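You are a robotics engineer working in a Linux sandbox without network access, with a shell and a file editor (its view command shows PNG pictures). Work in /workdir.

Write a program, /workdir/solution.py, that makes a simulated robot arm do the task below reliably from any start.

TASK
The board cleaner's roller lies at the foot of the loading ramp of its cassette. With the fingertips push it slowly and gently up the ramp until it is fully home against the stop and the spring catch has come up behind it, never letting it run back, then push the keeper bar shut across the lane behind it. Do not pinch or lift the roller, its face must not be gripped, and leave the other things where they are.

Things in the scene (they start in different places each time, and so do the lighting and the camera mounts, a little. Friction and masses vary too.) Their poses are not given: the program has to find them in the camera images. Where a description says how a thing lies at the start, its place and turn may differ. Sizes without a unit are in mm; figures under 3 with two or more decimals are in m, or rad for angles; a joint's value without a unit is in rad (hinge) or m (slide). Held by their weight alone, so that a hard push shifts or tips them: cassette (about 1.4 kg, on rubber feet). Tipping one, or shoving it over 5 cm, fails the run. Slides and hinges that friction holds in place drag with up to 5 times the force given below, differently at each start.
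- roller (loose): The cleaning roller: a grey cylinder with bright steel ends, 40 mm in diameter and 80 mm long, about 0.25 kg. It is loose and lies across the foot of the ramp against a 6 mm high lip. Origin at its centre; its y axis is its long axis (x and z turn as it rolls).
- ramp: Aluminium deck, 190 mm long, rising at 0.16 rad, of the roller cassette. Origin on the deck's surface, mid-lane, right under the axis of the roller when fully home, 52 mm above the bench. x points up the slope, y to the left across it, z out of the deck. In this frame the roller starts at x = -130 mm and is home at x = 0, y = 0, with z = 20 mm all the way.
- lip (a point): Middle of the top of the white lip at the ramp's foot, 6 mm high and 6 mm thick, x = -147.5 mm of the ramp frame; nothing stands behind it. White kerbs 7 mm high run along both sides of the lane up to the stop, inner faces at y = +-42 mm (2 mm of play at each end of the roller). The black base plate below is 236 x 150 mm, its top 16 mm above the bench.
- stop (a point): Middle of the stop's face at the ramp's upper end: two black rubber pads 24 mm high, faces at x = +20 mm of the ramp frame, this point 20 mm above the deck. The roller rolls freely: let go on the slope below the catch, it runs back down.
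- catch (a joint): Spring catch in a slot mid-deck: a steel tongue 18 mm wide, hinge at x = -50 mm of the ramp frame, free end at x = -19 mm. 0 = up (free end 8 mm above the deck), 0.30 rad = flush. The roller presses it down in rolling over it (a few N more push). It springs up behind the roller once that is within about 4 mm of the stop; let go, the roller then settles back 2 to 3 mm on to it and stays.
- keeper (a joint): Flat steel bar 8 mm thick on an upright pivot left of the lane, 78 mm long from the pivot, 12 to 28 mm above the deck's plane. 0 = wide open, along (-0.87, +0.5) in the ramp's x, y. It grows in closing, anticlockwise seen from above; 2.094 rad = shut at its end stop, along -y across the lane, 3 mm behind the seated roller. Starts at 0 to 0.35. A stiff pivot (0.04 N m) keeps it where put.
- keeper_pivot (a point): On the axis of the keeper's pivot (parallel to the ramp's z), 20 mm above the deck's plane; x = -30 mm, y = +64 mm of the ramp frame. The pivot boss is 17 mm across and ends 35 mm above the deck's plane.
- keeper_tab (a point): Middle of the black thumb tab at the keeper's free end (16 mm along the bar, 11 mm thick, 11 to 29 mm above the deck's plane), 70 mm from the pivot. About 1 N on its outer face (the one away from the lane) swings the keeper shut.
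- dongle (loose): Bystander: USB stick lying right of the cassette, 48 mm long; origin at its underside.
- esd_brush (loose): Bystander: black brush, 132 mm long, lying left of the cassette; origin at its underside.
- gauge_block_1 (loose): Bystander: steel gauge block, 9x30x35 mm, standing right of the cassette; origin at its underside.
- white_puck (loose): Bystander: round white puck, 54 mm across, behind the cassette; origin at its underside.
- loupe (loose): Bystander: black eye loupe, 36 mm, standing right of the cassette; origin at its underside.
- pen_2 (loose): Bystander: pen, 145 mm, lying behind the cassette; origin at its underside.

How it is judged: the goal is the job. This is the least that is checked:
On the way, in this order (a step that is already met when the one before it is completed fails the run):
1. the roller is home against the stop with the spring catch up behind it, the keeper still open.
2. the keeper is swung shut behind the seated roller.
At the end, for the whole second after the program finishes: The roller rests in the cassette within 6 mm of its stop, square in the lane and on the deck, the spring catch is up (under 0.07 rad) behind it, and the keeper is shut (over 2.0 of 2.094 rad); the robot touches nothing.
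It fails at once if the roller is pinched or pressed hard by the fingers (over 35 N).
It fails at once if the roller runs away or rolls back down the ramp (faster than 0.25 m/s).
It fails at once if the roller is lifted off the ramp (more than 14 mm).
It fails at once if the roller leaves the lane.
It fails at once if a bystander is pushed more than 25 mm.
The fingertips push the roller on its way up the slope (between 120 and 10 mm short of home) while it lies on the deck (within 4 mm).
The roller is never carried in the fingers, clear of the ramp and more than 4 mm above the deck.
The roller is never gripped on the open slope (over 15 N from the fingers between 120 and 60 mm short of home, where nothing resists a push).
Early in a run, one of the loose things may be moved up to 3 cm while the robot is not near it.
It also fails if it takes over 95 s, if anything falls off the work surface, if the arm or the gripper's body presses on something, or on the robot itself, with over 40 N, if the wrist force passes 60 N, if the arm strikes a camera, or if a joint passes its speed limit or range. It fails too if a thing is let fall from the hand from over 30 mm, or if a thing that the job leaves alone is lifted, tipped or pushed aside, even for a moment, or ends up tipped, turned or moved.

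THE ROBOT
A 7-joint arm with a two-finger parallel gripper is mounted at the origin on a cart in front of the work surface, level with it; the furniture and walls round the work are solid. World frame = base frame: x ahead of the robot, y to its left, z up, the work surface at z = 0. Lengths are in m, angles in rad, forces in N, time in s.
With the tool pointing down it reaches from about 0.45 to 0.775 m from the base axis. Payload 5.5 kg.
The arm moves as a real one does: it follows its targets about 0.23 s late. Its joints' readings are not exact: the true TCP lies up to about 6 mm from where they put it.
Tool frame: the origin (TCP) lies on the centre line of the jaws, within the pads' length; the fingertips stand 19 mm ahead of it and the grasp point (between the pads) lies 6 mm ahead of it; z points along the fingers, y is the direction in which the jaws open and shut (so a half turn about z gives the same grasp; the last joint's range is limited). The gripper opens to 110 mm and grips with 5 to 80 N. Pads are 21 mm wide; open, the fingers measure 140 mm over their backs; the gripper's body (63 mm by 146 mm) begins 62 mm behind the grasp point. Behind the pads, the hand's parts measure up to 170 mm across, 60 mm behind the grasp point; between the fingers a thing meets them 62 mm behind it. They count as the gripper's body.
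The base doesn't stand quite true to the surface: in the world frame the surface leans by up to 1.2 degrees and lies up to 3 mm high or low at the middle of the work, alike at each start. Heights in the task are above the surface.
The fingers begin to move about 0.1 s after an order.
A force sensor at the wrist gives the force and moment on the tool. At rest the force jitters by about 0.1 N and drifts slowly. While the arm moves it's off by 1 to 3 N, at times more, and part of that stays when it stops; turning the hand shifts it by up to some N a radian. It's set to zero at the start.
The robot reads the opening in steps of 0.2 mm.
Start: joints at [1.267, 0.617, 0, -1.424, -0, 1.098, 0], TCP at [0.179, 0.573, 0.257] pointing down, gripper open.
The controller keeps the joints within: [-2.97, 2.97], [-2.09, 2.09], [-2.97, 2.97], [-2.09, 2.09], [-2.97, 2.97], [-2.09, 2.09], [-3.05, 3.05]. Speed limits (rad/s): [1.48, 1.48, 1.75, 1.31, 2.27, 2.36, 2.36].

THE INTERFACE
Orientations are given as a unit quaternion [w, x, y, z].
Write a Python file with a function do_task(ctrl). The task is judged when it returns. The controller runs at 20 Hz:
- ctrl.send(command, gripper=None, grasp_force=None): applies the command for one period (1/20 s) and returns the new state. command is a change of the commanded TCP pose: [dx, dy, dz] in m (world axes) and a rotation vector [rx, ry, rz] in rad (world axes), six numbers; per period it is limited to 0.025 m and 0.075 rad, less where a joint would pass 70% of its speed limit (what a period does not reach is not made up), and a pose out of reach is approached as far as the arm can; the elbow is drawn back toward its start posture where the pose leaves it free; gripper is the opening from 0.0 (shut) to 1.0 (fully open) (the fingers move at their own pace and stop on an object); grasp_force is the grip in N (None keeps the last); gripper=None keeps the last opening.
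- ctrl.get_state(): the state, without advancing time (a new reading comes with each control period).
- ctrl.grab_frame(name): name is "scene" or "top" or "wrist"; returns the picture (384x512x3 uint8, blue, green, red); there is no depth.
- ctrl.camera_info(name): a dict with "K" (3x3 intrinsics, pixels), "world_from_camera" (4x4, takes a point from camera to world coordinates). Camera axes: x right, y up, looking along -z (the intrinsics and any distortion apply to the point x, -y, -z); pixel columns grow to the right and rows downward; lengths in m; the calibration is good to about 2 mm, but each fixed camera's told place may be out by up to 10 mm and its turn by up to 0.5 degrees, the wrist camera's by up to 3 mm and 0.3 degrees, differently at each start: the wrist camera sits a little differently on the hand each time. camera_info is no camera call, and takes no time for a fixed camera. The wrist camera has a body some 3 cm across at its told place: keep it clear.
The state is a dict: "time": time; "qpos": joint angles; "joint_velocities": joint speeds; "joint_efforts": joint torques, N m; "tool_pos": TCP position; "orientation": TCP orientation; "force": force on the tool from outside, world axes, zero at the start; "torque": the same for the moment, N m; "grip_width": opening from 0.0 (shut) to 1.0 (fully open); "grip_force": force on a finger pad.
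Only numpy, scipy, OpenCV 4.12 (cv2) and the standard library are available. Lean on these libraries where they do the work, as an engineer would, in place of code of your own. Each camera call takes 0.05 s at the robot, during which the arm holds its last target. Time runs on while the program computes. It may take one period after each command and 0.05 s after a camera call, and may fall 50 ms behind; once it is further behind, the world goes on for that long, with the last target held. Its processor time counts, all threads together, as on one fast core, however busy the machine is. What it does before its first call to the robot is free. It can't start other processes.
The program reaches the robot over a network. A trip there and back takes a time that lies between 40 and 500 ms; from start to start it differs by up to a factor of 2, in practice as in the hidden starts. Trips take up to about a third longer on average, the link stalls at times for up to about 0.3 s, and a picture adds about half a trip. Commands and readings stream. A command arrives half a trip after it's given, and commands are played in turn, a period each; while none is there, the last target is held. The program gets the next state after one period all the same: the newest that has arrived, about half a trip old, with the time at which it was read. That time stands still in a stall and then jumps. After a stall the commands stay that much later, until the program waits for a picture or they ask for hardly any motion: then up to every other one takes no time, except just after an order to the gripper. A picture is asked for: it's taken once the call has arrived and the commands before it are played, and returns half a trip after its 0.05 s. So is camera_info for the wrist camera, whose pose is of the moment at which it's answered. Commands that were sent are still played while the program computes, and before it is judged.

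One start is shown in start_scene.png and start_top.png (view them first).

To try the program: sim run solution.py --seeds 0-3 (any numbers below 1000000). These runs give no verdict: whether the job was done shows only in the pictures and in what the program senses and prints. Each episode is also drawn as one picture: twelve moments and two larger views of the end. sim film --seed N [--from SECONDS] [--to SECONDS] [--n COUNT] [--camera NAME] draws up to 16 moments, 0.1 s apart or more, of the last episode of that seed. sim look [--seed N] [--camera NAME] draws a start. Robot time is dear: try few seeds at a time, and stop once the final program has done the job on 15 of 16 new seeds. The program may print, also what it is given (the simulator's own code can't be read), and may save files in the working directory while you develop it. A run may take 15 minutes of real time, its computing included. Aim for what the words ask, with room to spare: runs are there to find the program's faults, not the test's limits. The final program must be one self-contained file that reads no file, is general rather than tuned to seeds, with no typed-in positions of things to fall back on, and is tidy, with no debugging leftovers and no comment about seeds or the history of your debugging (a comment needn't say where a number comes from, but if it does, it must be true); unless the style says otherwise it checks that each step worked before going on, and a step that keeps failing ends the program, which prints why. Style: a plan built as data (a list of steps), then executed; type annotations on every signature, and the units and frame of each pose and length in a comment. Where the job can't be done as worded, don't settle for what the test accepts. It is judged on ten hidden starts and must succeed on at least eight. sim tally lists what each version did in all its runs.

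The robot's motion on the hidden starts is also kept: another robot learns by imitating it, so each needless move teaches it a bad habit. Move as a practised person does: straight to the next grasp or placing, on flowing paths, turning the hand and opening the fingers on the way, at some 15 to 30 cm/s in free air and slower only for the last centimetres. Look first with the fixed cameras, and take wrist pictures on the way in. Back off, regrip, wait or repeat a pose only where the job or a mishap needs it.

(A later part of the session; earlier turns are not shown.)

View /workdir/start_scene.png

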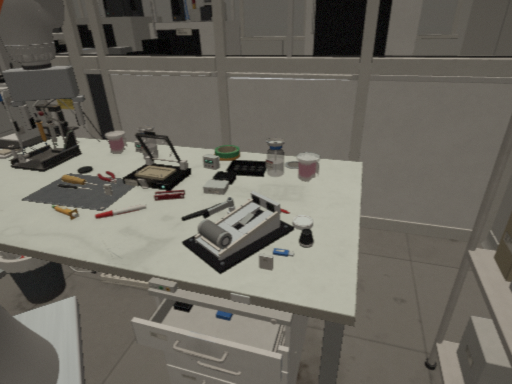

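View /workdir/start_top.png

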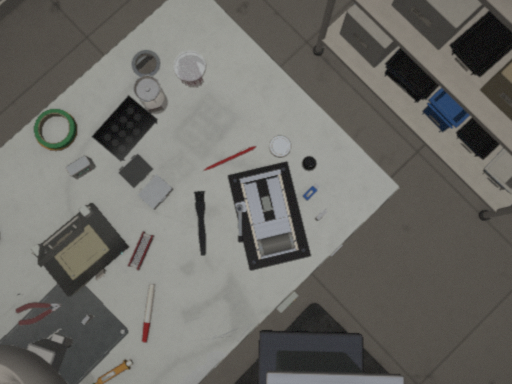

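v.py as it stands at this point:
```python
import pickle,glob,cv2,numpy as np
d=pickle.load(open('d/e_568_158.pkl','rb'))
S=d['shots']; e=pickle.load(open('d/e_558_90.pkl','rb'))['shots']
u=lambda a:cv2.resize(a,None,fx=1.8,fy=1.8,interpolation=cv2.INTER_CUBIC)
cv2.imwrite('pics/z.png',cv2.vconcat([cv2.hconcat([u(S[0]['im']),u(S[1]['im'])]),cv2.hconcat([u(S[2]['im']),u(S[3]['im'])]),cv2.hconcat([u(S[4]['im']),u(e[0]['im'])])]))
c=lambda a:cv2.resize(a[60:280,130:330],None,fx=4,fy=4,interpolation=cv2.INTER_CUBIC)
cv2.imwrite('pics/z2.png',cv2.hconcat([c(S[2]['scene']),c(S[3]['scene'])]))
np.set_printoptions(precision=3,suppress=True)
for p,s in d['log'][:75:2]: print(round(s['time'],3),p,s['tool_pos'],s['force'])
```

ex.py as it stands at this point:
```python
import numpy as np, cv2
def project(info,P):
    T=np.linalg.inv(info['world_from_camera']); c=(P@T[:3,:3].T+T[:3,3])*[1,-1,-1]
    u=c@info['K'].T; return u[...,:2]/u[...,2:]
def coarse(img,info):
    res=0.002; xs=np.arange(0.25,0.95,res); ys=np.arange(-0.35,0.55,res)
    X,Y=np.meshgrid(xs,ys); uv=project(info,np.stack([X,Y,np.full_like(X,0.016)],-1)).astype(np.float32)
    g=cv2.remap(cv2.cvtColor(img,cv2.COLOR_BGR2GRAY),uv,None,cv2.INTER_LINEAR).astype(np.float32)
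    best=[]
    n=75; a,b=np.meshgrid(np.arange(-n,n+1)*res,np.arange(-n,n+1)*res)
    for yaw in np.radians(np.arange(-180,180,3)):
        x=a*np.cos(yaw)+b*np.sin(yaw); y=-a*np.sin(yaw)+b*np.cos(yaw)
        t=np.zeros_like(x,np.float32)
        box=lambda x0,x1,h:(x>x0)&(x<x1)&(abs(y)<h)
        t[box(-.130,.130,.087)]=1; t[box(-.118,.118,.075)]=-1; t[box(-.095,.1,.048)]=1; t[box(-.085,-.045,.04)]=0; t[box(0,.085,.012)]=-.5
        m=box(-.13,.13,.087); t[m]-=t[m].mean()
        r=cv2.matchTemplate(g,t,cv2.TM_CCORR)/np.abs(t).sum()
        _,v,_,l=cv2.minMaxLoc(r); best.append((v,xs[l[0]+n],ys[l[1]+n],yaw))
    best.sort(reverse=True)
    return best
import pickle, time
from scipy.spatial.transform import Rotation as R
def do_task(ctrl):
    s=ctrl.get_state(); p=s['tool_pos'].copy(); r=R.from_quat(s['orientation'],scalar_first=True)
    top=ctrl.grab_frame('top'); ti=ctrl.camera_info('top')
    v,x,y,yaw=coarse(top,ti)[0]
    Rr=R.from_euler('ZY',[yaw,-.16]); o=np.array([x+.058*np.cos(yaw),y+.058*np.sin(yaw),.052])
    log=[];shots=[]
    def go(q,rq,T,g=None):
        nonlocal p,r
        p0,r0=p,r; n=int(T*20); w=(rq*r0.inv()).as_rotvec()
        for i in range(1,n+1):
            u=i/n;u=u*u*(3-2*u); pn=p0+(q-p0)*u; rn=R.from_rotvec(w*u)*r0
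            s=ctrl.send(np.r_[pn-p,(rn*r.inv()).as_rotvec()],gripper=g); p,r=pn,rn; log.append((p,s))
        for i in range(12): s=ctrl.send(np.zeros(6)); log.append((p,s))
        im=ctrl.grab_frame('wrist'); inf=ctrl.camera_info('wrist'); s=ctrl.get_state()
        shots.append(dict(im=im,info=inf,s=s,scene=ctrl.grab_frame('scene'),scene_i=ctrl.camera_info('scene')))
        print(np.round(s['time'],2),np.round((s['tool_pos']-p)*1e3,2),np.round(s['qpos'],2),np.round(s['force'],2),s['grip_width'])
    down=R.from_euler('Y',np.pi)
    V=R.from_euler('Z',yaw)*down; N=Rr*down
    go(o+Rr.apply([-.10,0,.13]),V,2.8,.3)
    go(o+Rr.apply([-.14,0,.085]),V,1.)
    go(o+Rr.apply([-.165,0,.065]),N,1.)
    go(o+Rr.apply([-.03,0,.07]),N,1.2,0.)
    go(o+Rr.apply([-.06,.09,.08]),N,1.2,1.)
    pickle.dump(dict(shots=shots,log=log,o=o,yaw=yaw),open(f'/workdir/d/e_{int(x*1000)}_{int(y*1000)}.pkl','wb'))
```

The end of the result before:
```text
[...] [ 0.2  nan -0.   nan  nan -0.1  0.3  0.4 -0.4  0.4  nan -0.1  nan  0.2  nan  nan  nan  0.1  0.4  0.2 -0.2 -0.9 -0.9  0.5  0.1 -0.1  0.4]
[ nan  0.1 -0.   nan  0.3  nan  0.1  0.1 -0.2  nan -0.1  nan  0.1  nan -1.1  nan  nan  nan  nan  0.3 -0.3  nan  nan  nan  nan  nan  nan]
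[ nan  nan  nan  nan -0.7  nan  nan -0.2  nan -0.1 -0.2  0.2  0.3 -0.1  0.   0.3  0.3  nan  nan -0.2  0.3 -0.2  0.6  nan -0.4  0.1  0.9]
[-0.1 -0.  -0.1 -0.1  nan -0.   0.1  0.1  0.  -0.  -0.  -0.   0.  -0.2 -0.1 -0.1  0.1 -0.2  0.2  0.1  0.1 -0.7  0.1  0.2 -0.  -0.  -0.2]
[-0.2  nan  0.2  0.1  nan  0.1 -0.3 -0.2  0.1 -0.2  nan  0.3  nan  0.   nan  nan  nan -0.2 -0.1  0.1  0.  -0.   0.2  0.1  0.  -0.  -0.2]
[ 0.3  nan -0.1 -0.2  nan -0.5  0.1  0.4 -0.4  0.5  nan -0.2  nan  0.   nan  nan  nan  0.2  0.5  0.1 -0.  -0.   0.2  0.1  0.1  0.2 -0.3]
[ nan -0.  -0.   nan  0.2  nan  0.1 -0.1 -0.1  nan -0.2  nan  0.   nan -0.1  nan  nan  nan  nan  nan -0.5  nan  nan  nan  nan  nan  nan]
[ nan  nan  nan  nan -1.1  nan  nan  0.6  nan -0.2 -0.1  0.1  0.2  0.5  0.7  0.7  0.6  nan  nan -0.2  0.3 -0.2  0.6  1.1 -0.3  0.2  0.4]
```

```bash
cd /workdir; cat > p1.py <<'E'
from __future__ import annotations
import cv2, numpy as np, pickle
from scipy.ndimage import convolve1d, map_coordinates
from scipy.optimize import least_squares
from scipy.spatial.transform import Rotation
DT=.05; SLOPE=.16; MM=1e-3
def rigid(r,p):
    T=np.eye(4);T[:3,:3]=r.as_matrix();T[:3,3]=p;return T
def apply(T,P): return np.asarray(P)@T[:3,:3].T+T[:3,3]
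def tool_pose(s): return rigid(Rotation.from_quat(s['orientation'],scalar_first=True),s['tool_pos'])
def project(K,T,P):
    u=(apply(T,P)*[1,-1,-1])@K.T; return u[...,:2]/u[...,2:]
def lev(X,y,Z=-38.3): return [X*np.cos(SLOPE)+Z*np.sin(SLOPE),y,-X*np.sin(SLOPE)+Z*np.cos(SLOPE)]
def samp(E):
    P=[];T=[]
    for a,b,n in E:
        a,b=np.array(a,float),np.array(b,float); P.append(np.linspace(a,b,n)); T.append(np.tile((b-a)/np.linalg.norm(b-a),(n,1)))
    return np.vstack(P)*MM,np.vstack(T)
x0,x1=-177.7,58.3
CAS=samp([(lev(-95,75),lev(x0+5,75),14),(lev(x1-5,75),lev(-5,75),8),(lev(x0+5,-75),lev(10,-75),24),(lev(x0,70),lev(x0,-70),24),(lev(x1,-70),lev(x1,70),20),
 ([-105,47.6,7],[-55,47.6,7],10),([15,-47.6,7],[-105,-47.6,7],16),
 ([-58,13.2,0],[-72,13.2,0],4),([15,13.2,0],[-44,13.2,0],8),([-72,-13.2,0],[-58,-13.2,0],4),([-44,-13.2,0],[15,-13.2,0],8),([-75.6,9,0],[-75.6,-9,0],12)])
def fing(w):
    h=w*55;o=h+14.8;x=-10.5;t=19
    return samp([([x,o,t-2],[x,o,-12],10),([x,-o,-12],[x,-o,t-2],10),([x,h+1,t],[x,o-1,t],8),([x,-o+1,t],[x,-h-1,t],8),([x,h,-3],[x,h,t-2],6),([-x,-h,t-2],[-x,-h,-3],6)])
def normals(K,T,E):
    uv=project(K,T,E[0]); t=project(K,T,E[0]+E[1]*MM)-uv; t/=np.linalg.norm(t,axis=1)[:,None]; return uv,np.c_[t[:,1],-t[:,0]]
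def match(g,uv,n,rng):
    t=np.arange(-rng,rng+.01,.25); q=uv[:,None]+t[None,:,None]*n[:,None]
    f=lambda q:map_coordinates(g,[q[...,1],q[...,0]],order=1,mode='nearest')
    d=f(q-.7*n[:,None])-f(q+.7*n[:,None]); j=d.argmax(1); v=d.max(1)
    w=np.clip(d-.6*v[:,None],0,None)*(abs(t[None]-t[j][:,None])<1.6); off=(w*t).sum(1)/(w.sum(1)+1e-9)
    return uv+off[:,None]*n,(v>4)&(j>0)&(j<len(t)-1)&(uv[:,0]>4)&(uv[:,0]<508)&(uv[:,1]>4)&(uv[:,1]<315)
def fit(g,K,T,E,sig,rngs):
    x=np.zeros(6); mv=lambda x:T@rigid(Rotation.from_rotvec(x[3:]*sig[3:]),x[:3]*sig[:3])
    for r in rngs:
        uv,n=normals(K,mv(x),E); q,ok=match(g,uv,n,r)
        def res(x):
            e=((project(K,mv(x),E[0])-q)*n).sum(1)[ok]/.5
            return np.r_[np.sign(e)*np.sqrt(np.log1p(e*e)) if r<4 else e/(1+e*e)**.25,x]
        x=least_squares(res,x,max_nfev=8).x
    e=abs(((project(K,mv(x),E[0])-q)*n).sum(1))
    print('fit',np.round(x*sig*1e3,1),(ok&(e<1)).sum(),len(e),np.round(np.median(e[ok]),2))
    return mv(x)
from_co=None
E
sed '/^if __name__/,$d' co.py | sed 's/project(/proj0(/g' | grep -v '^import' >> p1.py
cat >> p1.py <<'E'
def do_task(ctrl):
    log=[];shots=[]
    info=ctrl.camera_info('wrist'); s=ctrl.get_state(); K=info['K']
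    H=np.linalg.inv(info['world_from_camera'])@tool_pose(s)
    p=s['tool_pos'].copy(); r=Rotation.from_quat(s['orientation'],scalar_first=True)
    v,x,y,yaw=coarse(ctrl.grab_frame('top'),ctrl.camera_info('top'))[0]
    W=rigid(Rotation.from_euler('ZY',[yaw,-SLOPE]),[x+.0597*np.cos(yaw),y+.0597*np.sin(yaw),.052])
    tag=f'{int(x*1000)}_{int(y*1000)}'; print(tag)
    def pose(t):
        q=apply(W,np.array(t)*MM); lean=min(SLOPE,np.arcsin((np.hypot(*q[:2])-.425)/.284))
        rr=Rotation.from_matrix(W[:3,:3])*Rotation.from_euler('Y',np.pi+SLOPE-lean)
        return q-rr.apply([0,0,.019]),rr
    def send(pn,rn,g=None,ph=''):
        nonlocal p,r
        s=ctrl.send(np.r_[pn-p,(rn*r.inv()).as_rotvec()],gripper=g); p,r=pn,rn; log.append((ph,p,s)); return s
    def go(pts,g=None,ph='',win=9,stop=None):
        r0=r; X=[np.r_[p,0,0,0]];T=[0]
        for t,v in pts:
            q,rr=pose(t); X.append(np.r_[q,(rr*r0.inv()).as_rotvec()]); T.append(T[-1]+np.linalg.norm(q-X[-2][:3])/(v*MM))
        ts=np.arange(-(win//2-1),T[-1]/DT+win//2+1)*DT
        Y=np.stack([np.interp(ts,T,c) for c in np.array(X).T],1); w=np.hanning(win+2)[1:-1]
        for y in convolve1d(Y,w/w.sum(),axis=0,mode='nearest'):
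            s=send(y[:3],Rotation.from_rotvec(y[3:])*r0,g,ph)
            if stop and stop(s): return True
    def wait(n,ph=''):
        for _ in range(n): send(p,r,None,ph)
    def shot():
        wait(4,'w'); im=ctrl.grab_frame('wrist'); s=ctrl.get_state(); shots.append(dict(im=im,s=s,W=W,H=H,K=K,p=p)); print('settle',np.round((s['tool_pos']-p)*1e3,2))
        return cv2.GaussianBlur(128*(cv2.cvtColor(im,6).astype(float)/128)**2,(0,0),.6),s
    def tip():
        return apply(np.linalg.inv(W),p+r.apply([0,0,.019]))/MM
    go([((-170,0,85),280)],.3,'in',15)
    g,s=shot()
    H=fit(g,K,H,fing(s['grip_width']),np.array([.002]*3+[.001]*3),(8,5,3,2))
    C=H@np.linalg.inv(tool_pose(s))
    gb=cv2.GaussianBlur(np.sqrt(g),(0,0),2.5); gy,gx=np.gradient(gb); best=[]
    sh=np.stack(np.meshgrid(np.arange(-.045,.046,.003),np.arange(-.045,.046,.003),[0]),-1).reshape(-1,3)
    for da in (-.04,-.02,0,.02,.04):
        W1=W.copy(); W1[:3,:3]=Rotation.from_euler('Z',da).as_matrix()@W[:3,:3]
        _,n=normals(K,C@W1,CAS); u=np.clip(project(K,C,apply(W1,CAS[0])[None]+sh[:,None]).round().astype(int),0,[511,383])
        sc=-(gx[u[...,1],u[...,0]]*n[:,0]+gy[u[...,1],u[...,0]]*n[:,1]).sum(1); W1[:3,3]+=sh[sc.argmax()]; best.append((sc.max(),W1))
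    W=max(best,key=lambda b:b[0])[1]
    W=np.linalg.inv(C)@fit(g,K,C@W,CAS,np.array([.01,.01,.01,.01,.01,.05]),(6,4,3,2)); print(np.round(W,4))
    go([((-168,0,45),150),((-168,0,13),60),((-158,0,13),15),((-100,0,13),30),((-37,0,13),30)],None,'push',stop=lambda s:np.linalg.norm(s['force'])>14)
    wait(16,'hold'); f0=np.mean([l[2]['force'] for l in log[-4:]],0)
    F=lambda s:-(s['force']-f0)@W[:3,0]
    print('hit',go([((-25,0,13),2.5)],None,'creep',3,stop=lambda s:F(s)>3.5),tip()); wait(20,'hold2'); xs=tip()[0]; shot()
    go([((xs-5,0,13),10),((xs-10,0,13),20)],None,'back'); shot()
    arc=lambda a,z=15:(-30+70*np.cos(a)+5.5*np.sin(a)-10.5,64+70*np.sin(a)-5.5*np.cos(a)+15,z)
    a0=np.radians(132)
    go([((-50,0,48),100),(arc(a0,48),200),(arc(a0),80)]+[(arc(a),60) for a in np.linspace(a0,np.radians(265),20)[1:]],0.,'keeper')
    wait(16,'hold3'); f0=np.mean([l[2]['force'] for l in log[-4:]],0)
    e=arc(np.radians(270))
    print('hit',go([((e[0]+5,e[1],15),2.5)],None,'creep2',3,stop=lambda s:F(s)>5),tip()); wait(20,'hold4')
    go([((-58,e[1],17),50),((-75,0,80),150)],None,'out'); shot()
    pickle.dump(dict(shots=shots,log=log,W=W),open(f'/workdir/d/p_{tag}.pkl','wb'))
E
cat > plot.py <<'E'
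import pickle,sys,cv2,numpy as np
from scipy.spatial.transform import Rotation as R
def panel(t,ys,lo,hi,step,title,w=1700,h=300):
    im=np.full((h,w,3),255,np.uint8); X=lambda t_:(t_-t[0])/(t[-1]-t[0])*(w-50)+45; Y=lambda y:h-15-(y-lo)/(hi-lo)*(h-30)
    for v in np.arange(lo,hi+1e-9,step): cv2.line(im,(45,int(Y(v))),(w,int(Y(v))),(220,220,220)); cv2.putText(im,f'{v:g}',(0,int(Y(v))+4),0,.4,(0,0,0))
    for v in range(int(t[0])+1,int(t[-1])+1): cv2.line(im,(int(X(v)),0),(int(X(v)),h),(230,230,230)); cv2.putText(im,str(v),(int(X(v)),h-2),0,.4,(0,0,0))
    for y,c in zip(ys,[(0,0,255),(0,150,0),(255,0,0),(0,0,0)]): cv2.polylines(im,[np.c_[X(t),Y(y)].astype(np.int32)],False,c,1,cv2.LINE_AA)
    cv2.putText(im,title,(60,14),0,.5,(0,0,0)); return im
ims=[]
for f in sys.argv[1:]:
    d=pickle.load(open(f,'rb')); W=d['W']; L=d['log']; t=np.array([l[2]['time'] for l in L])
    F=-np.array([l[2]['force'] for l in L])@W[:3,:3]
    P=(np.array([l[2]['tool_pos']+R.from_quat(l[2]['orientation'],scalar_first=True).apply([0,0,.019]) for l in L])-W[:3,3])@W[:3,:3]*1e3
    ims+=[panel(t,F.T,-6,14,2,f+' push force'),panel(t,P.T,-180,140,40,'tip',h=220)]
cv2.imwrite('pics/plot.png',cv2.vconcat(ims))
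E
sim run p1.py --seeds 0-1; python3 plot.py d/p_*.pkl
```

View /workdir/pics/plot.png

```text
seed 0: ran (32.15 s, 0.28 s of it while the program computed)
  peaks (forces smoothed over 0.04 s; joint_speed as a share of its limit): {'wrist_N': 11.32, 'joint_speed': 0.45}
  printed:
    576_134
    settle [-0.19  0.33  0.09]
    fit [ 2.1 -0.8  0.7 -0.2  0.  -0.1] 44 48 0.13
    fit [-1.2 -0.2  0.7 14.2  0.8 -3.2] 112 152 0.1
    [[ 0.9664 -0.207  -0.1521  0.6242]
     [ 0.2021  0.9782 -0.0469  0.149 ]
     [ 0.1585  0.0146  0.9872  0.0525]
     [ 0.      0.      0.      1.    ]]
    hit True [-2.7750000e+01  6.9388939e-15  1.3000000e+01]
    settle [-0.71 -0.16 -0.33]
    settle [0.02 0.03 0.01]
    hit True [-42.10254539   9.07420584  15.        ]
    settle [ 0.12  0.08 -0.27]
seed 1: ran (32.52 s, 0.28 s of it while the program computed)
  peaks (forces smoothed over 0.04 s; joint_speed as a share of its limit): {'wrist_N': 14.15, 'joint_speed': 0.46}
  printed:
    568_158
    settle [-0.13  0.26  0.05]
    fit [ 1.7  2.2  1.  -0.1  0.   0.1] 46 48 0.08
    fit [ -1.2  -1.5   0.8  10.8   0.6 -21. ] 107 152 0.08
    [[ 0.8891 -0.4369 -0.1366  0.6237]
     [ 0.4294  0.8994 -0.0817  0.1741]
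     [ 0.1586  0.014   0.9872  0.0526]
     [ 0.      0.      0.      1.    ]]
    hit True [-2.76250000e+01  1.38777878e-14  1.30000000e+01]
    settle [-0.75 -0.37 -0.38]
    settle [ 0.06 -0.02 -0.  ]
    hit True [-42.22726323   9.08259986  15.        ]
    settle [ 0.13  0.09 -0.23]
seed 0 drawn, picture: /workdir/pics/film_10_0.png
seed 1 drawn, picture: /workdir/pics/film_10_1.png
2 run
```

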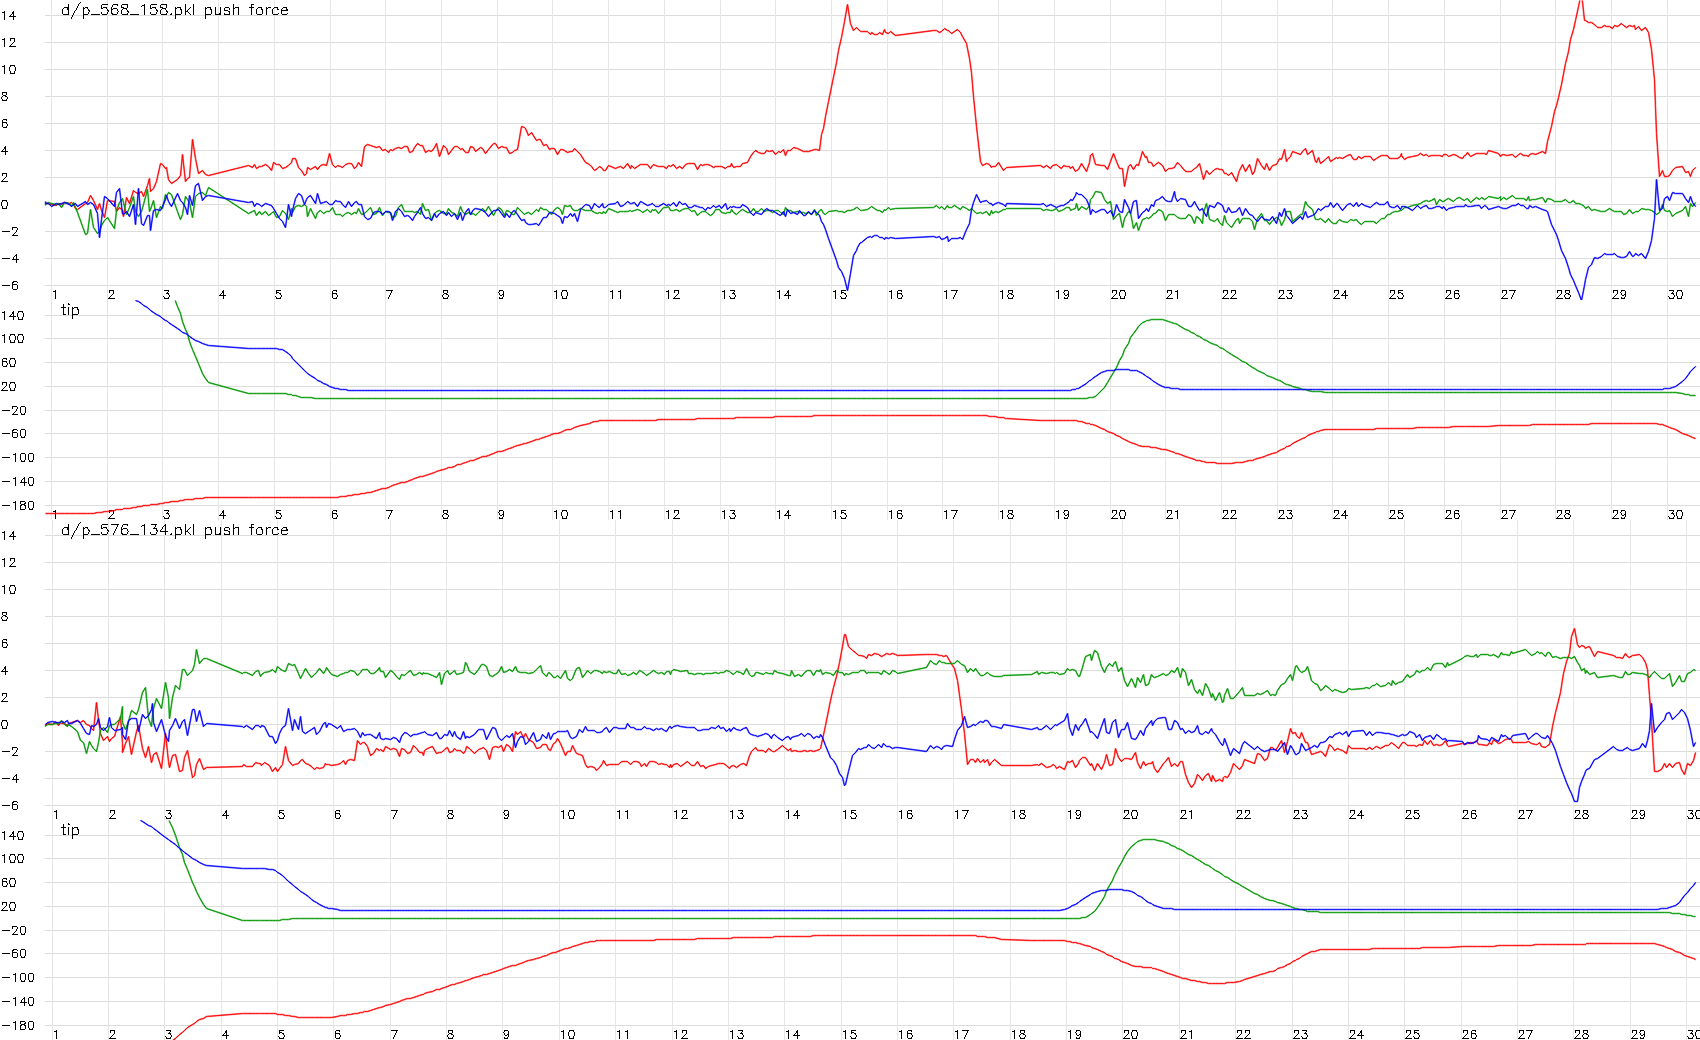

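```bash
cd /workdir; cat > v.py <<'E'
import pickle,glob,cv2,numpy as np
from scipy.spatial.transform import Rotation as R
u=lambda a:cv2.resize(a[:330,100:480],None,fx=1.3,fy=1.3,interpolation=cv2.INTER_CUBIC)
D=[pickle.load(open(f,'rb')) for f in sorted(glob.glob('d/p_*'))]
cv2.imwrite('pics/z.png',cv2.vconcat([cv2.hconcat([u(s['im']) for s in d['shots']]) for d in D]))
for d in D:
  W=d['W']
  for ph,p,s in d['log']:
    if 14.3<s['time']<15.5 or 27.3<s['time']<28.5 or 6.2<s['time']<6.8:
      a=R.from_quat(s['orientation'],scalar_first=True).apply([0,0,.019])
      print(ph,round(s['time'],2),np.round((p+a-W[:3,3])@W[:3,0]*1e3,2),np.round((s['tool_pos']+a-W[:3,3])@W[:3,:3]*1e3,2),np.round(-s['force']@W[:3,:3],1))
E
python3 v.py
```

View /workdir/pics/z.png

View /workdir/pics/film_10_0.png

```text
push 6.22 -155.32 [-1.6592e+02 -1.0000e-02  1.4260e+01] [ 2.7 -0.9 -0. ]
push 6.28 -153.92 [-1.6532e+02 -1.0000e-02  1.3810e+01] [ 2.9 -0.7 -0.3]
push 6.33 -152.44 [-164.6     0.     13.51] [ 3.  -0.6  0.2]
push 6.39 -150.95 [-1.6369e+02 -4.0000e-02  1.3260e+01] [ 3.  -0.8 -0.2]
push 6.44 -149.45 [-1.6293e+02  1.0000e-02  1.3170e+01] [ 2.7 -0.7  0.1]
push 6.47 -147.95 [-1.6256e+02  5.0000e-02  1.3140e+01] [ 2.8 -0.7  0.1]
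push 6.52 -146.45 [-1.6178e+02 -2.0000e-02  1.3090e+01] [ 3.1 -0.3 -0.1]
push 6.57 -144.95 [-1.6106e+02 -5.0000e-02  1.3060e+01] [ 2.8 -0.8 -0. ]
push 6.62 -143.45 [-1.6025e+02 -2.0000e-02  1.3020e+01] [ 4.3 -0.7 -1. ]
push 6.67 -141.95 [-1.5944e+02  1.0000e-02  1.2990e+01] [ 4.4 -0.5 -1.2]
push 6.72 -140.45 [-1.5829e+02 -1.0000e-02  1.2990e+01] [ 4.4 -0.2 -1.1]
push 6.78 -138.95 [-1.5719e+02  4.0000e-02  1.2990e+01] [ 4.2 -0.8 -0.6]
creep 14.32 -29.25 [-3.092e+01 -2.000e-02  1.298e+01] [ 4.2 -0.6 -0.7]
creep 14.38 -29.13 [-3.076e+01  1.000e-02  1.298e+01] [ 4.1 -0.6 -0.8]
creep 14.43 -29.01 [-30.65  -0.    12.96] [ 4.  -0.6 -0.5]
creep 14.49 -28.88 [-3.049e+01 -3.000e-02  1.298e+01] [ 3.9 -0.6 -0.8]
creep 14.54 -28.75 [-3.037e+01 -1.000e-02  1.297e+01] [ 3.9 -0.7 -0.8]
creep 14.59 -28.63 [-3.025e+01 -3.000e-02  1.296e+01] [ 3.9 -0.6 -0.5]
creep 14.64 -28.5 [-3.013e+01 -2.000e-02  1.297e+01] [ 4.  -0.8 -0.8]
creep 14.69 -28.38 [-29.98   0.    12.97] [ 4.1 -0.4 -0.5]
creep 14.73 -28.25 [-29.89  -0.03  12.98] [ 4.  -0.9 -0.6]
creep 14.78 -28.13 [-2.976e+01 -2.000e-02  1.296e+01] [ 4.  -0.4 -0.8]
creep 14.82 -28.01 [-29.72  -0.03  12.95] [ 5.2 -0.4 -1.3]
creep 14.82 -27.88 [-29.72  -0.03  12.95] [ 5.2 -0.4 -1.3]
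creep 14.85 -27.76 [-2.968e+01 -2.000e-02  1.296e+01] [ 5.6 -0.7 -1.5]
creep 14.9 -27.64 [-29.62  -0.04  12.97] [ 6.5 -0.8 -1.9]
hold2 14.95 -27.64 [-29.57   0.03  12.95] [ 7.6 -0.6 -2.5]
hold2 15.08 -27.65 [-2.950e+01 -1.000e-02  1.288e+01] [10.5 -0.5 -4.2]
hold2 15.12 -27.66 [-29.43   0.    12.9 ] [11.3 -0.5 -4.7]
hold2 15.18 -27.66 [-2.948e+01 -2.000e-02  1.284e+01] [12.3 -0.6 -5. ]
hold2 15.24 -27.67 [-2.939e+01 -1.000e-02  1.284e+01] [13.5 -0.6 -5.5]
hold2 15.29 -27.67 [-2.936e+01  1.000e-02  1.282e+01] [14.8 -0.5 -6.4]
hold2 15.35 -27.68 [-29.31  -0.    12.8 ] [13.4 -0.5 -5.1]
hold2 15.4 -27.67 [-29.08  -0.    12.79] [12.8 -0.4 -3.8]
hold2 15.45 -27.67 [-2.895e+01 -2.000e-02  1.278e+01] [13.1 -0.2 -3.4]
hold2 15.47 -27.67 [-2.888e+01  1.000e-02  1.279e+01] [13.  -0.3 -3.2]
creep2 27.32 -44.23 [-45.84   9.22  14.97] [3.6 0.4 0. ]
creep2 27.38 -44.1 [-45.73   9.22  14.97] [ 3.8  0.4 -0.1]
creep2 27.43 -43.98 [-45.57   9.21  14.99] [ 3.6  0.4 -0.1]
creep2 27.48 -43.85 [-45.48   9.21  14.99] [ 3.6  0.2 -0.3]
creep2 27.51 -43.73 [-45.38   9.21  14.98] [ 3.5  0.5 -0.4]
creep2 27.51 -43.6 [-45.38   9.21  14.98] [ 3.5  0.5 -0.4]
creep2 27.53 -43.48 [-45.33   9.18  14.99] [ 3.6  0.2 -0.1]
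creep2 27.58 -43.35 [-45.21   9.17  14.98] [ 3.8  0.3 -0.3]
creep2 27.63 -43.23 [-45.12   9.17  14.97] [ 3.7  0.3 -0.2]
creep2 27.76 -43.1 [-44.77   9.16  14.98] [ 3.9  0.5 -0.4]
creep2 27.81 -42.98 [-44.65   9.15  14.99] [ 3.8  0.1 -0.5]
creep2 27.86 -42.85 [-44.55   9.14  14.98] [ 4.6  0.4 -0.6]
creep2 27.93 -42.74 [-44.51   9.11  14.96] [ 5.8  0.3 -1.5]
creep2 27.98 -42.61 [-44.44   9.17  14.93] [ 6.8  0.2 -2. ]
creep2 28.01 -42.49 [-44.42   9.14  14.93] [ 7.3  0.2 -2.3]
creep2 28.05 -42.37 [-44.37   9.12  14.93] [ 7.9  0.2 -2.7]
creep2 28.1 -42.25 [-44.32   9.12  14.92] [ 8.9  0.2 -3.5]
hold4 28.18 -42.26 [-44.3    9.11  14.89] [10.4  0.3 -4.1]
hold4 28.23 -42.26 [-44.22   9.1   14.89] [11.3  0.1 -4.7]
hold4 28.27 -42.26 [-44.19   9.09  14.87] [12.1  0.1 -5.2]
hold4 28.32 -42.27 [-44.15   9.13  14.83] [12.9  0.2 -5.7]
hold4 28.35 -42.27 [-44.12   9.09  14.84] [13.6  0.  -6. ]
hold4 28.41 -42.27 [-44.07   9.05  14.83] [14.6  0.1 -6.6]
hold4 28.46 -42.28 [-44.03   9.1   14.81] [15.7 -0.  -7.1]
push 6.25 -150.76 [-1.6288e+02 -1.0000e-02  1.3190e+01] [-2.7  3.8 -0.4]
push 6.3 -149.26 [-1.6213e+02  3.0000e-02  1.3130e+01] [-2.6  4.  -0.4]
push 6.37 -147.76 [-161.13    0.     13.07] [-2.7  3.9 -0.3]
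push 6.42 -146.26 [-1.6032e+02  3.0000e-02  1.3050e+01] [-1.2  3.6 -0.5]
push 6.47 -144.76 [-1.5951e+02  2.0000e-02  1.3020e+01] [-1.5  3.8 -1. ]
push 6.52 -143.26 [-1.5852e+02  4.0000e-02  1.3010e+01] [-1.3  4.  -0.6]
push 6.55 -141.76 [-1.5783e+02  4.0000e-02  1.3020e+01] [-1.4  4.1 -0.8]
push 6.6 -140.26 [-1.5668e+02 -3.0000e-02  1.3000e+01] [-1.7  4.1 -0.8]
push 6.66 -138.76 [-1.5521e+02  1.0000e-02  1.2990e+01] [-2.3  3.7 -0.8]
push 6.71 -137.26 [-1.5386e+02  3.0000e-02  1.3000e+01] [-2.2  3.7 -0.9]
push 6.76 -135.76 [-1.5248e+02  2.0000e-02  1.3000e+01] [-1.8  3.9 -1.1]
creep 14.35 -28.88 [-30.38   0.04  13.  ] [-1.9  3.8 -0.9]
creep 14.4 -28.75 [-3.027e+01  3.000e-02  1.299e+01] [-2.1  4.  -0.7]
creep 14.46 -28.63 [-3.012e+01 -1.000e-02  1.299e+01] [-2.   3.9 -0.8]
creep 14.51 -28.51 [-3.003e+01  3.000e-02  1.298e+01] [-2.   3.6 -1. ]
creep 14.56 -28.38 [-29.86   0.03  12.99] [-2.   4.  -0.9]
creep 14.61 -28.25 [-2.974e+01  1.000e-02  1.299e+01] [-1.9  3.9 -1. ]
creep 14.63 -28.13 [-29.67   0.03  13.  ] [-1.8  4.1 -0.8]
creep 14.68 -28.0 [-29.59   0.    13.  ] [-1.1  3.7 -1. ]
creep 14.72 -27.88 [-29.53  -0.    12.98] [-0.1  3.8 -1.6]
creep 14.82 -27.77 [-29.49   0.03  12.96] [ 1.7  3.7 -2.5]
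hold2 14.87 -27.77 [-2.945e+01  1.000e-02  1.291e+01] [ 2.7  3.6 -2.7]
hold2 14.92 -27.78 [-29.41   0.    12.9 ] [ 3.5  4.  -3.1]
hold2 14.97 -27.78 [-2.938e+01  1.000e-02  1.288e+01] [ 4.6  3.8 -3.7]
hold2 15.02 -27.78 [-2.934e+01  2.000e-02  1.287e+01] [ 5.8  3.8 -4. ]
hold2 15.07 -27.79 [-29.33   0.    12.84] [ 6.6  3.6 -4.6]
hold2 15.07 -27.79 [-2.933e+01  2.000e-02  1.282e+01] [ 6.7  3.7 -4.5]
hold2 15.12 -27.79 [-2.922e+01  2.000e-02  1.284e+01] [ 5.7  3.7 -3.6]
hold2 15.21 -27.79 [-2.898e+01  1.000e-02  1.282e+01] [ 5.5  3.8 -2.3]
hold2 15.26 -27.79 [-28.86   0.03  12.81] [ 5.3  3.8 -2.1]
hold2 15.3 -27.79 [-28.75  -0.    12.82] [ 5.1  3.8 -1.8]
hold2 15.35 -27.79 [-2.871e+01  2.000e-02  1.279e+01] [ 5.1  4.  -1.9]
hold2 15.41 -27.79 [-2.865e+01  2.000e-02  1.280e+01] [ 5.   3.9 -1.7]
hold2 15.46 -27.79 [-28.62   0.03  12.8 ] [ 4.9  3.7 -1.8]
hold2 15.49 -27.79 [-2.861e+01  1.000e-02  1.278e+01] [ 5.1  3.8 -1.5]
creep2 27.32 -43.36 [-45.19   9.15  14.97] [-1.5  5.2 -0.7]
creep2 27.35 -43.23 [-45.13   9.15  14.96] [-1.5  5.4 -0.7]
creep2 27.38 -43.11 [-45.02   9.15  14.98] [-1.4  5.2 -0.9]
creep2 27.43 -42.98 [-44.91   9.15  14.98] [-1.6  5.3 -1. ]
creep2 27.49 -42.86 [-44.79   9.11  14.96] [-1.7  5.  -1.1]
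creep2 27.54 -42.73 [-44.63   9.08  14.97] [-1.6  5.3 -0.8]
creep2 27.57 -42.61 [-44.59   9.11  14.98] [-1.5  5.3 -1.1]
creep2 27.62 -42.49 [-44.53   9.12  14.97] [-0.2  4.9 -1.5]
creep2 27.67 -42.37 [-44.46   9.07  14.95] [ 0.9  5.  -2. ]
creep2 27.77 -42.25 [-44.35   9.07  14.94] [ 2.3  4.8 -3.2]
creep2 27.82 -42.13 [-44.31   9.09  14.91] [ 3.7  4.9 -3.8]
hold4 27.88 -42.13 [-44.3    9.1   14.88] [ 4.6  4.9 -4.3]
hold4 27.92 -42.14 [-44.24   9.08  14.89] [ 5.3  4.9 -4.8]
hold4 27.97 -42.14 [-44.2    9.05  14.86] [ 6.4  4.9 -5.2]
hold4 28.01 -42.14 [-44.18   9.06  14.84] [ 7.1  5.  -5.8]
hold4 28.06 -42.15 [-44.08   9.05  14.86] [ 5.9  4.5 -5.7]
hold4 28.1 -42.14 [-43.9    9.07  14.86] [ 5.6  4.4 -4.7]
hold4 28.13 -42.14 [-43.82   9.09  14.86] [ 5.8  4.  -4.2]
hold4 28.18 -42.14 [-43.71   9.08  14.84] [ 5.8  4.1 -3.7]
hold4 28.21 -42.14 [-43.62   9.09  14.86] [ 5.6  3.8 -3.5]
hold4 28.23 -42.14 [-43.55   9.07  14.85] [ 5.7  4.  -3.3]
hold4 28.28 -42.14 [-43.44   9.08  14.84] [ 5.8  3.7 -3.3]
hold4 28.38 -42.14 [-43.25   9.08  14.81] [ 5.   3.8 -2.6]
hold4 28.42 -42.14 [-43.15   9.09  14.82] [ 5.4  3.4 -2.6]
hold4 28.42 -42.14 [-43.15   9.09  14.82] [ 5.4  3.4 -2.6]
hold4 28.42 -42.14 [-43.15   9.09  14.82] [ 5.4  3.4 -2.6]
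hold4 28.42 -42.14 [-43.15   9.09  14.82] [ 5.4  3.4 -2.6]
hold4 28.42 -42.14 [-43.15   9.09  14.82] [ 5.4  3.4 -2.6]
```

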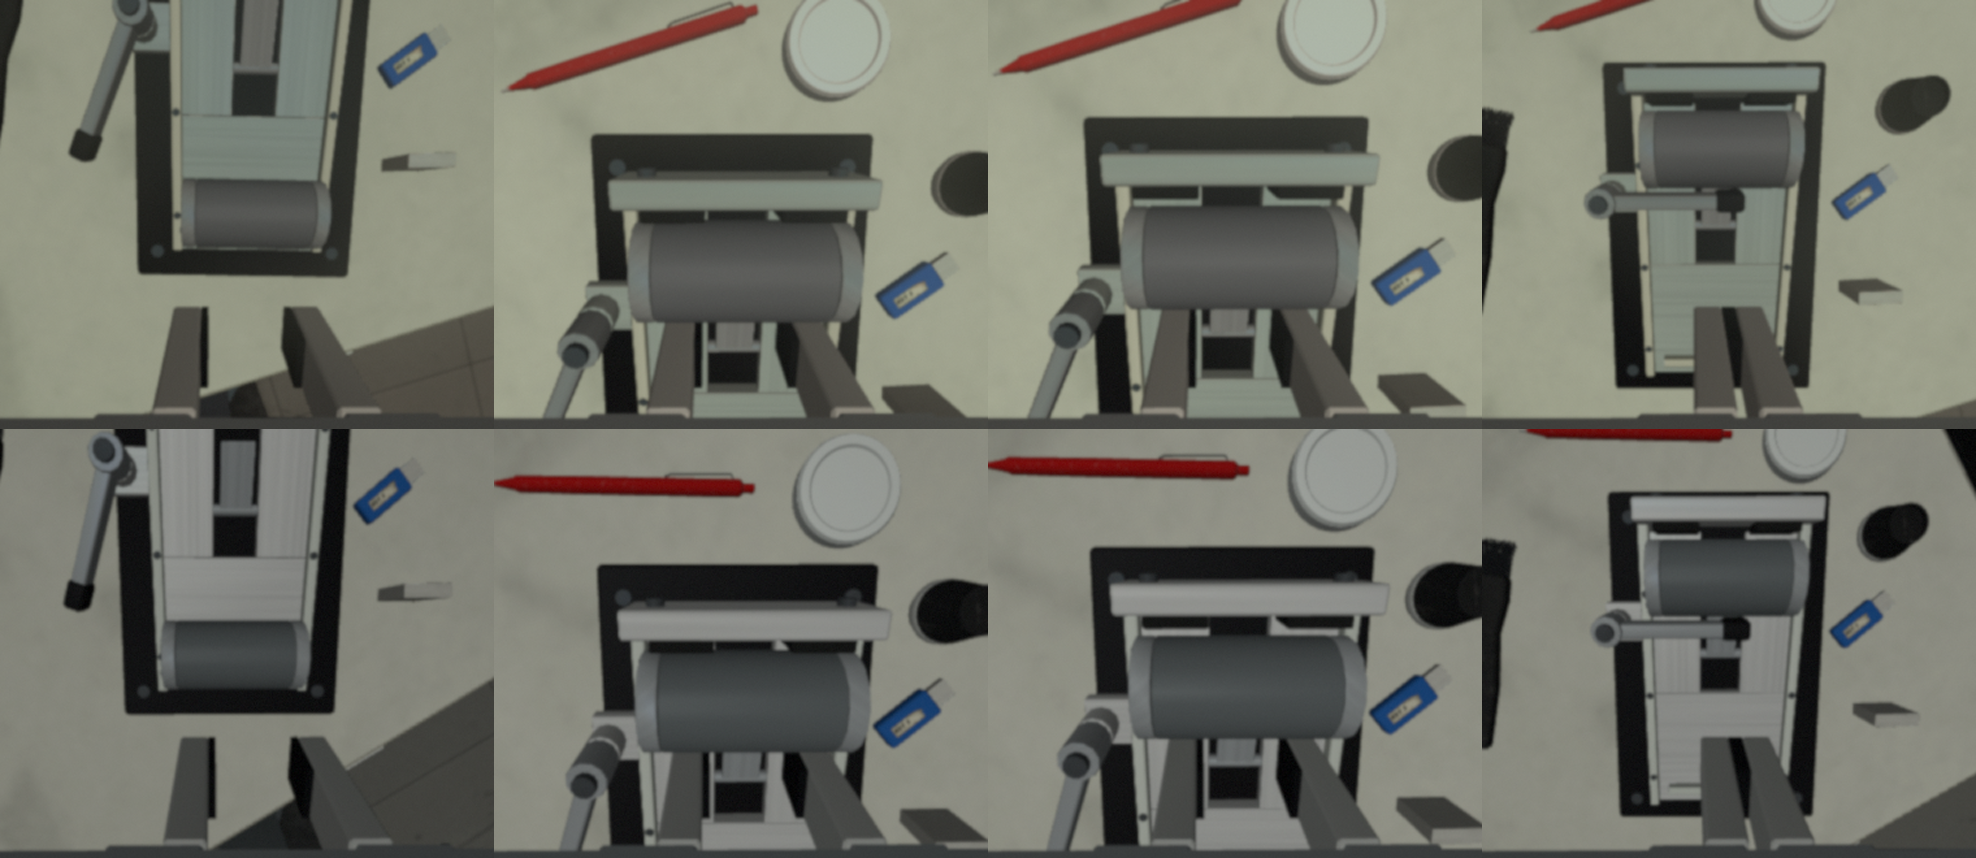

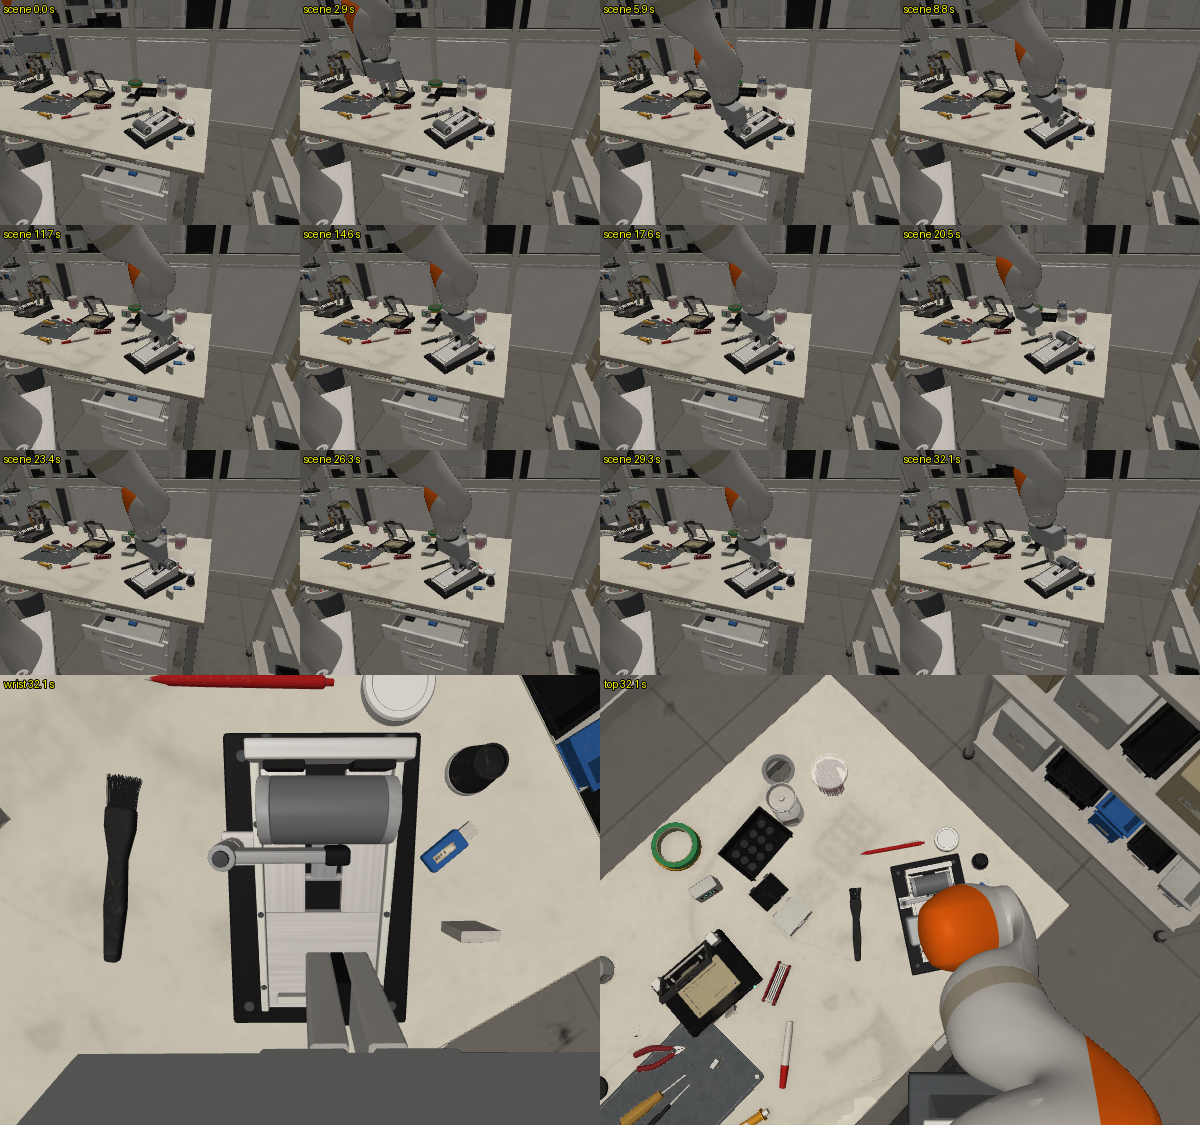

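```bash
cd /workdir; sim film --seed 1 --from 9.6 --to 11.1 --n 16 --camera wrist; python3 - <<'E'
import pickle,glob,numpy as np
from scipy.spatial.transform import Rotation as R
for f in sorted(glob.glob('d/p_*')):
  d=pickle.load(open(f,'rb'));W=d['W']
  print([(round(s['time'],2),round((s['tool_pos']+R.from_quat(s['orientation'],scalar_first=True).apply([0,0,.019])-W[:3,3])@W[:3,0]*1e3+30,1).item(),round(-s['force']@W[:3,0],1).item()) for ph,p,s in d['log'] if 9<s['time']<11])
E
```

```text
picture: /workdir/pics/part_0_1.png
[(9.03, -60.6, 4.1), (9.07, -59.1, 4.3), (9.12, -57.6, 4.2), (9.17, -56.3, 4.2), (9.22, -54.8, 3.7), (9.27, -53.3, 3.8), (9.32, -51.8, 4.0), (9.37, -50.3, 4.1), (9.43, -48.4, 5.7), (9.48, -47.0, 5.6), (9.52, -46.0, 5.6), (9.57, -44.5, 5.1), (9.62, -42.9, 5.3), (9.7, -40.4, 4.7), (9.75, -38.9, 4.8), (9.78, -37.9, 4.8), (9.83, -36.4, 4.3), (9.88, -34.8, 4.4), (9.93, -33.4, 4.0), (9.98, -31.8, 4.1), (10.03, -30.3, 4.1), (10.08, -28.8, 3.7), (10.13, -27.3, 4.1), (10.17, -26.3, 4.1), (10.22, -24.8, 4.0), (10.27, -23.3, 3.8), (10.31, -22.1, 3.9), (10.36, -20.6, 3.9), (10.39, -19.6, 4.1), (10.44, -18.1, 3.9), (10.49, -16.6, 3.7), (10.59, -13.6, 3.1), (10.65, -12.0, 2.9), (10.7, -10.7, 2.8), (10.75, -9.7, 2.5), (10.79, -9.0, 2.6), (10.84, -8.3, 2.8), (10.89, -7.9, 2.6), (10.9, -7.8, 2.5), (10.9, -7.8, 2.5), (10.95, -7.5, 2.5)]
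[(9.01, -55.1, -2.0), (9.06, -53.7, -1.5), (9.12, -51.9, -1.7), (9.17, -50.4, -2.1), (9.22, -49.0, -0.5), (9.27, -47.5, -0.8), (9.32, -46.1, -0.6), (9.37, -44.5, -1.0), (9.4, -43.5, -0.7), (9.45, -42.0, -1.2), (9.45, -42.0, -1.2), (9.54, -39.2, -1.4), (9.59, -37.7, -1.8), (9.66, -35.7, -1.7), (9.71, -34.2, -1.5), (9.77, -32.4, -1.5), (9.82, -30.9, -1.9), (9.85, -29.9, -1.9), (9.9, -28.4, -1.4), (9.93, -27.4, -1.4), (9.97, -26.4, -1.0), (10.02, -24.9, -1.4), (10.12, -21.9, -2.3), (10.15, -20.9, -2.0), (10.19, -19.7, -2.0), (10.24, -18.2, -1.6), (10.3, -16.4, -2.2), (10.35, -14.9, -2.3), (10.41, -13.2, -2.3), (10.46, -11.8, -3.0), (10.51, -10.6, -3.2), (10.56, -9.6, -3.2), (10.62, -8.7, -3.2), (10.67, -8.1, -3.4), (10.72, -7.8, -3.2), (10.77, -7.5, -2.9), (10.79, -7.4, -2.7), (10.84, -7.3, -3.0), (10.89, -7.2, -3.0), (10.96, -7.1, -3.0)]
```

View /workdir/pics/part_0_1.png

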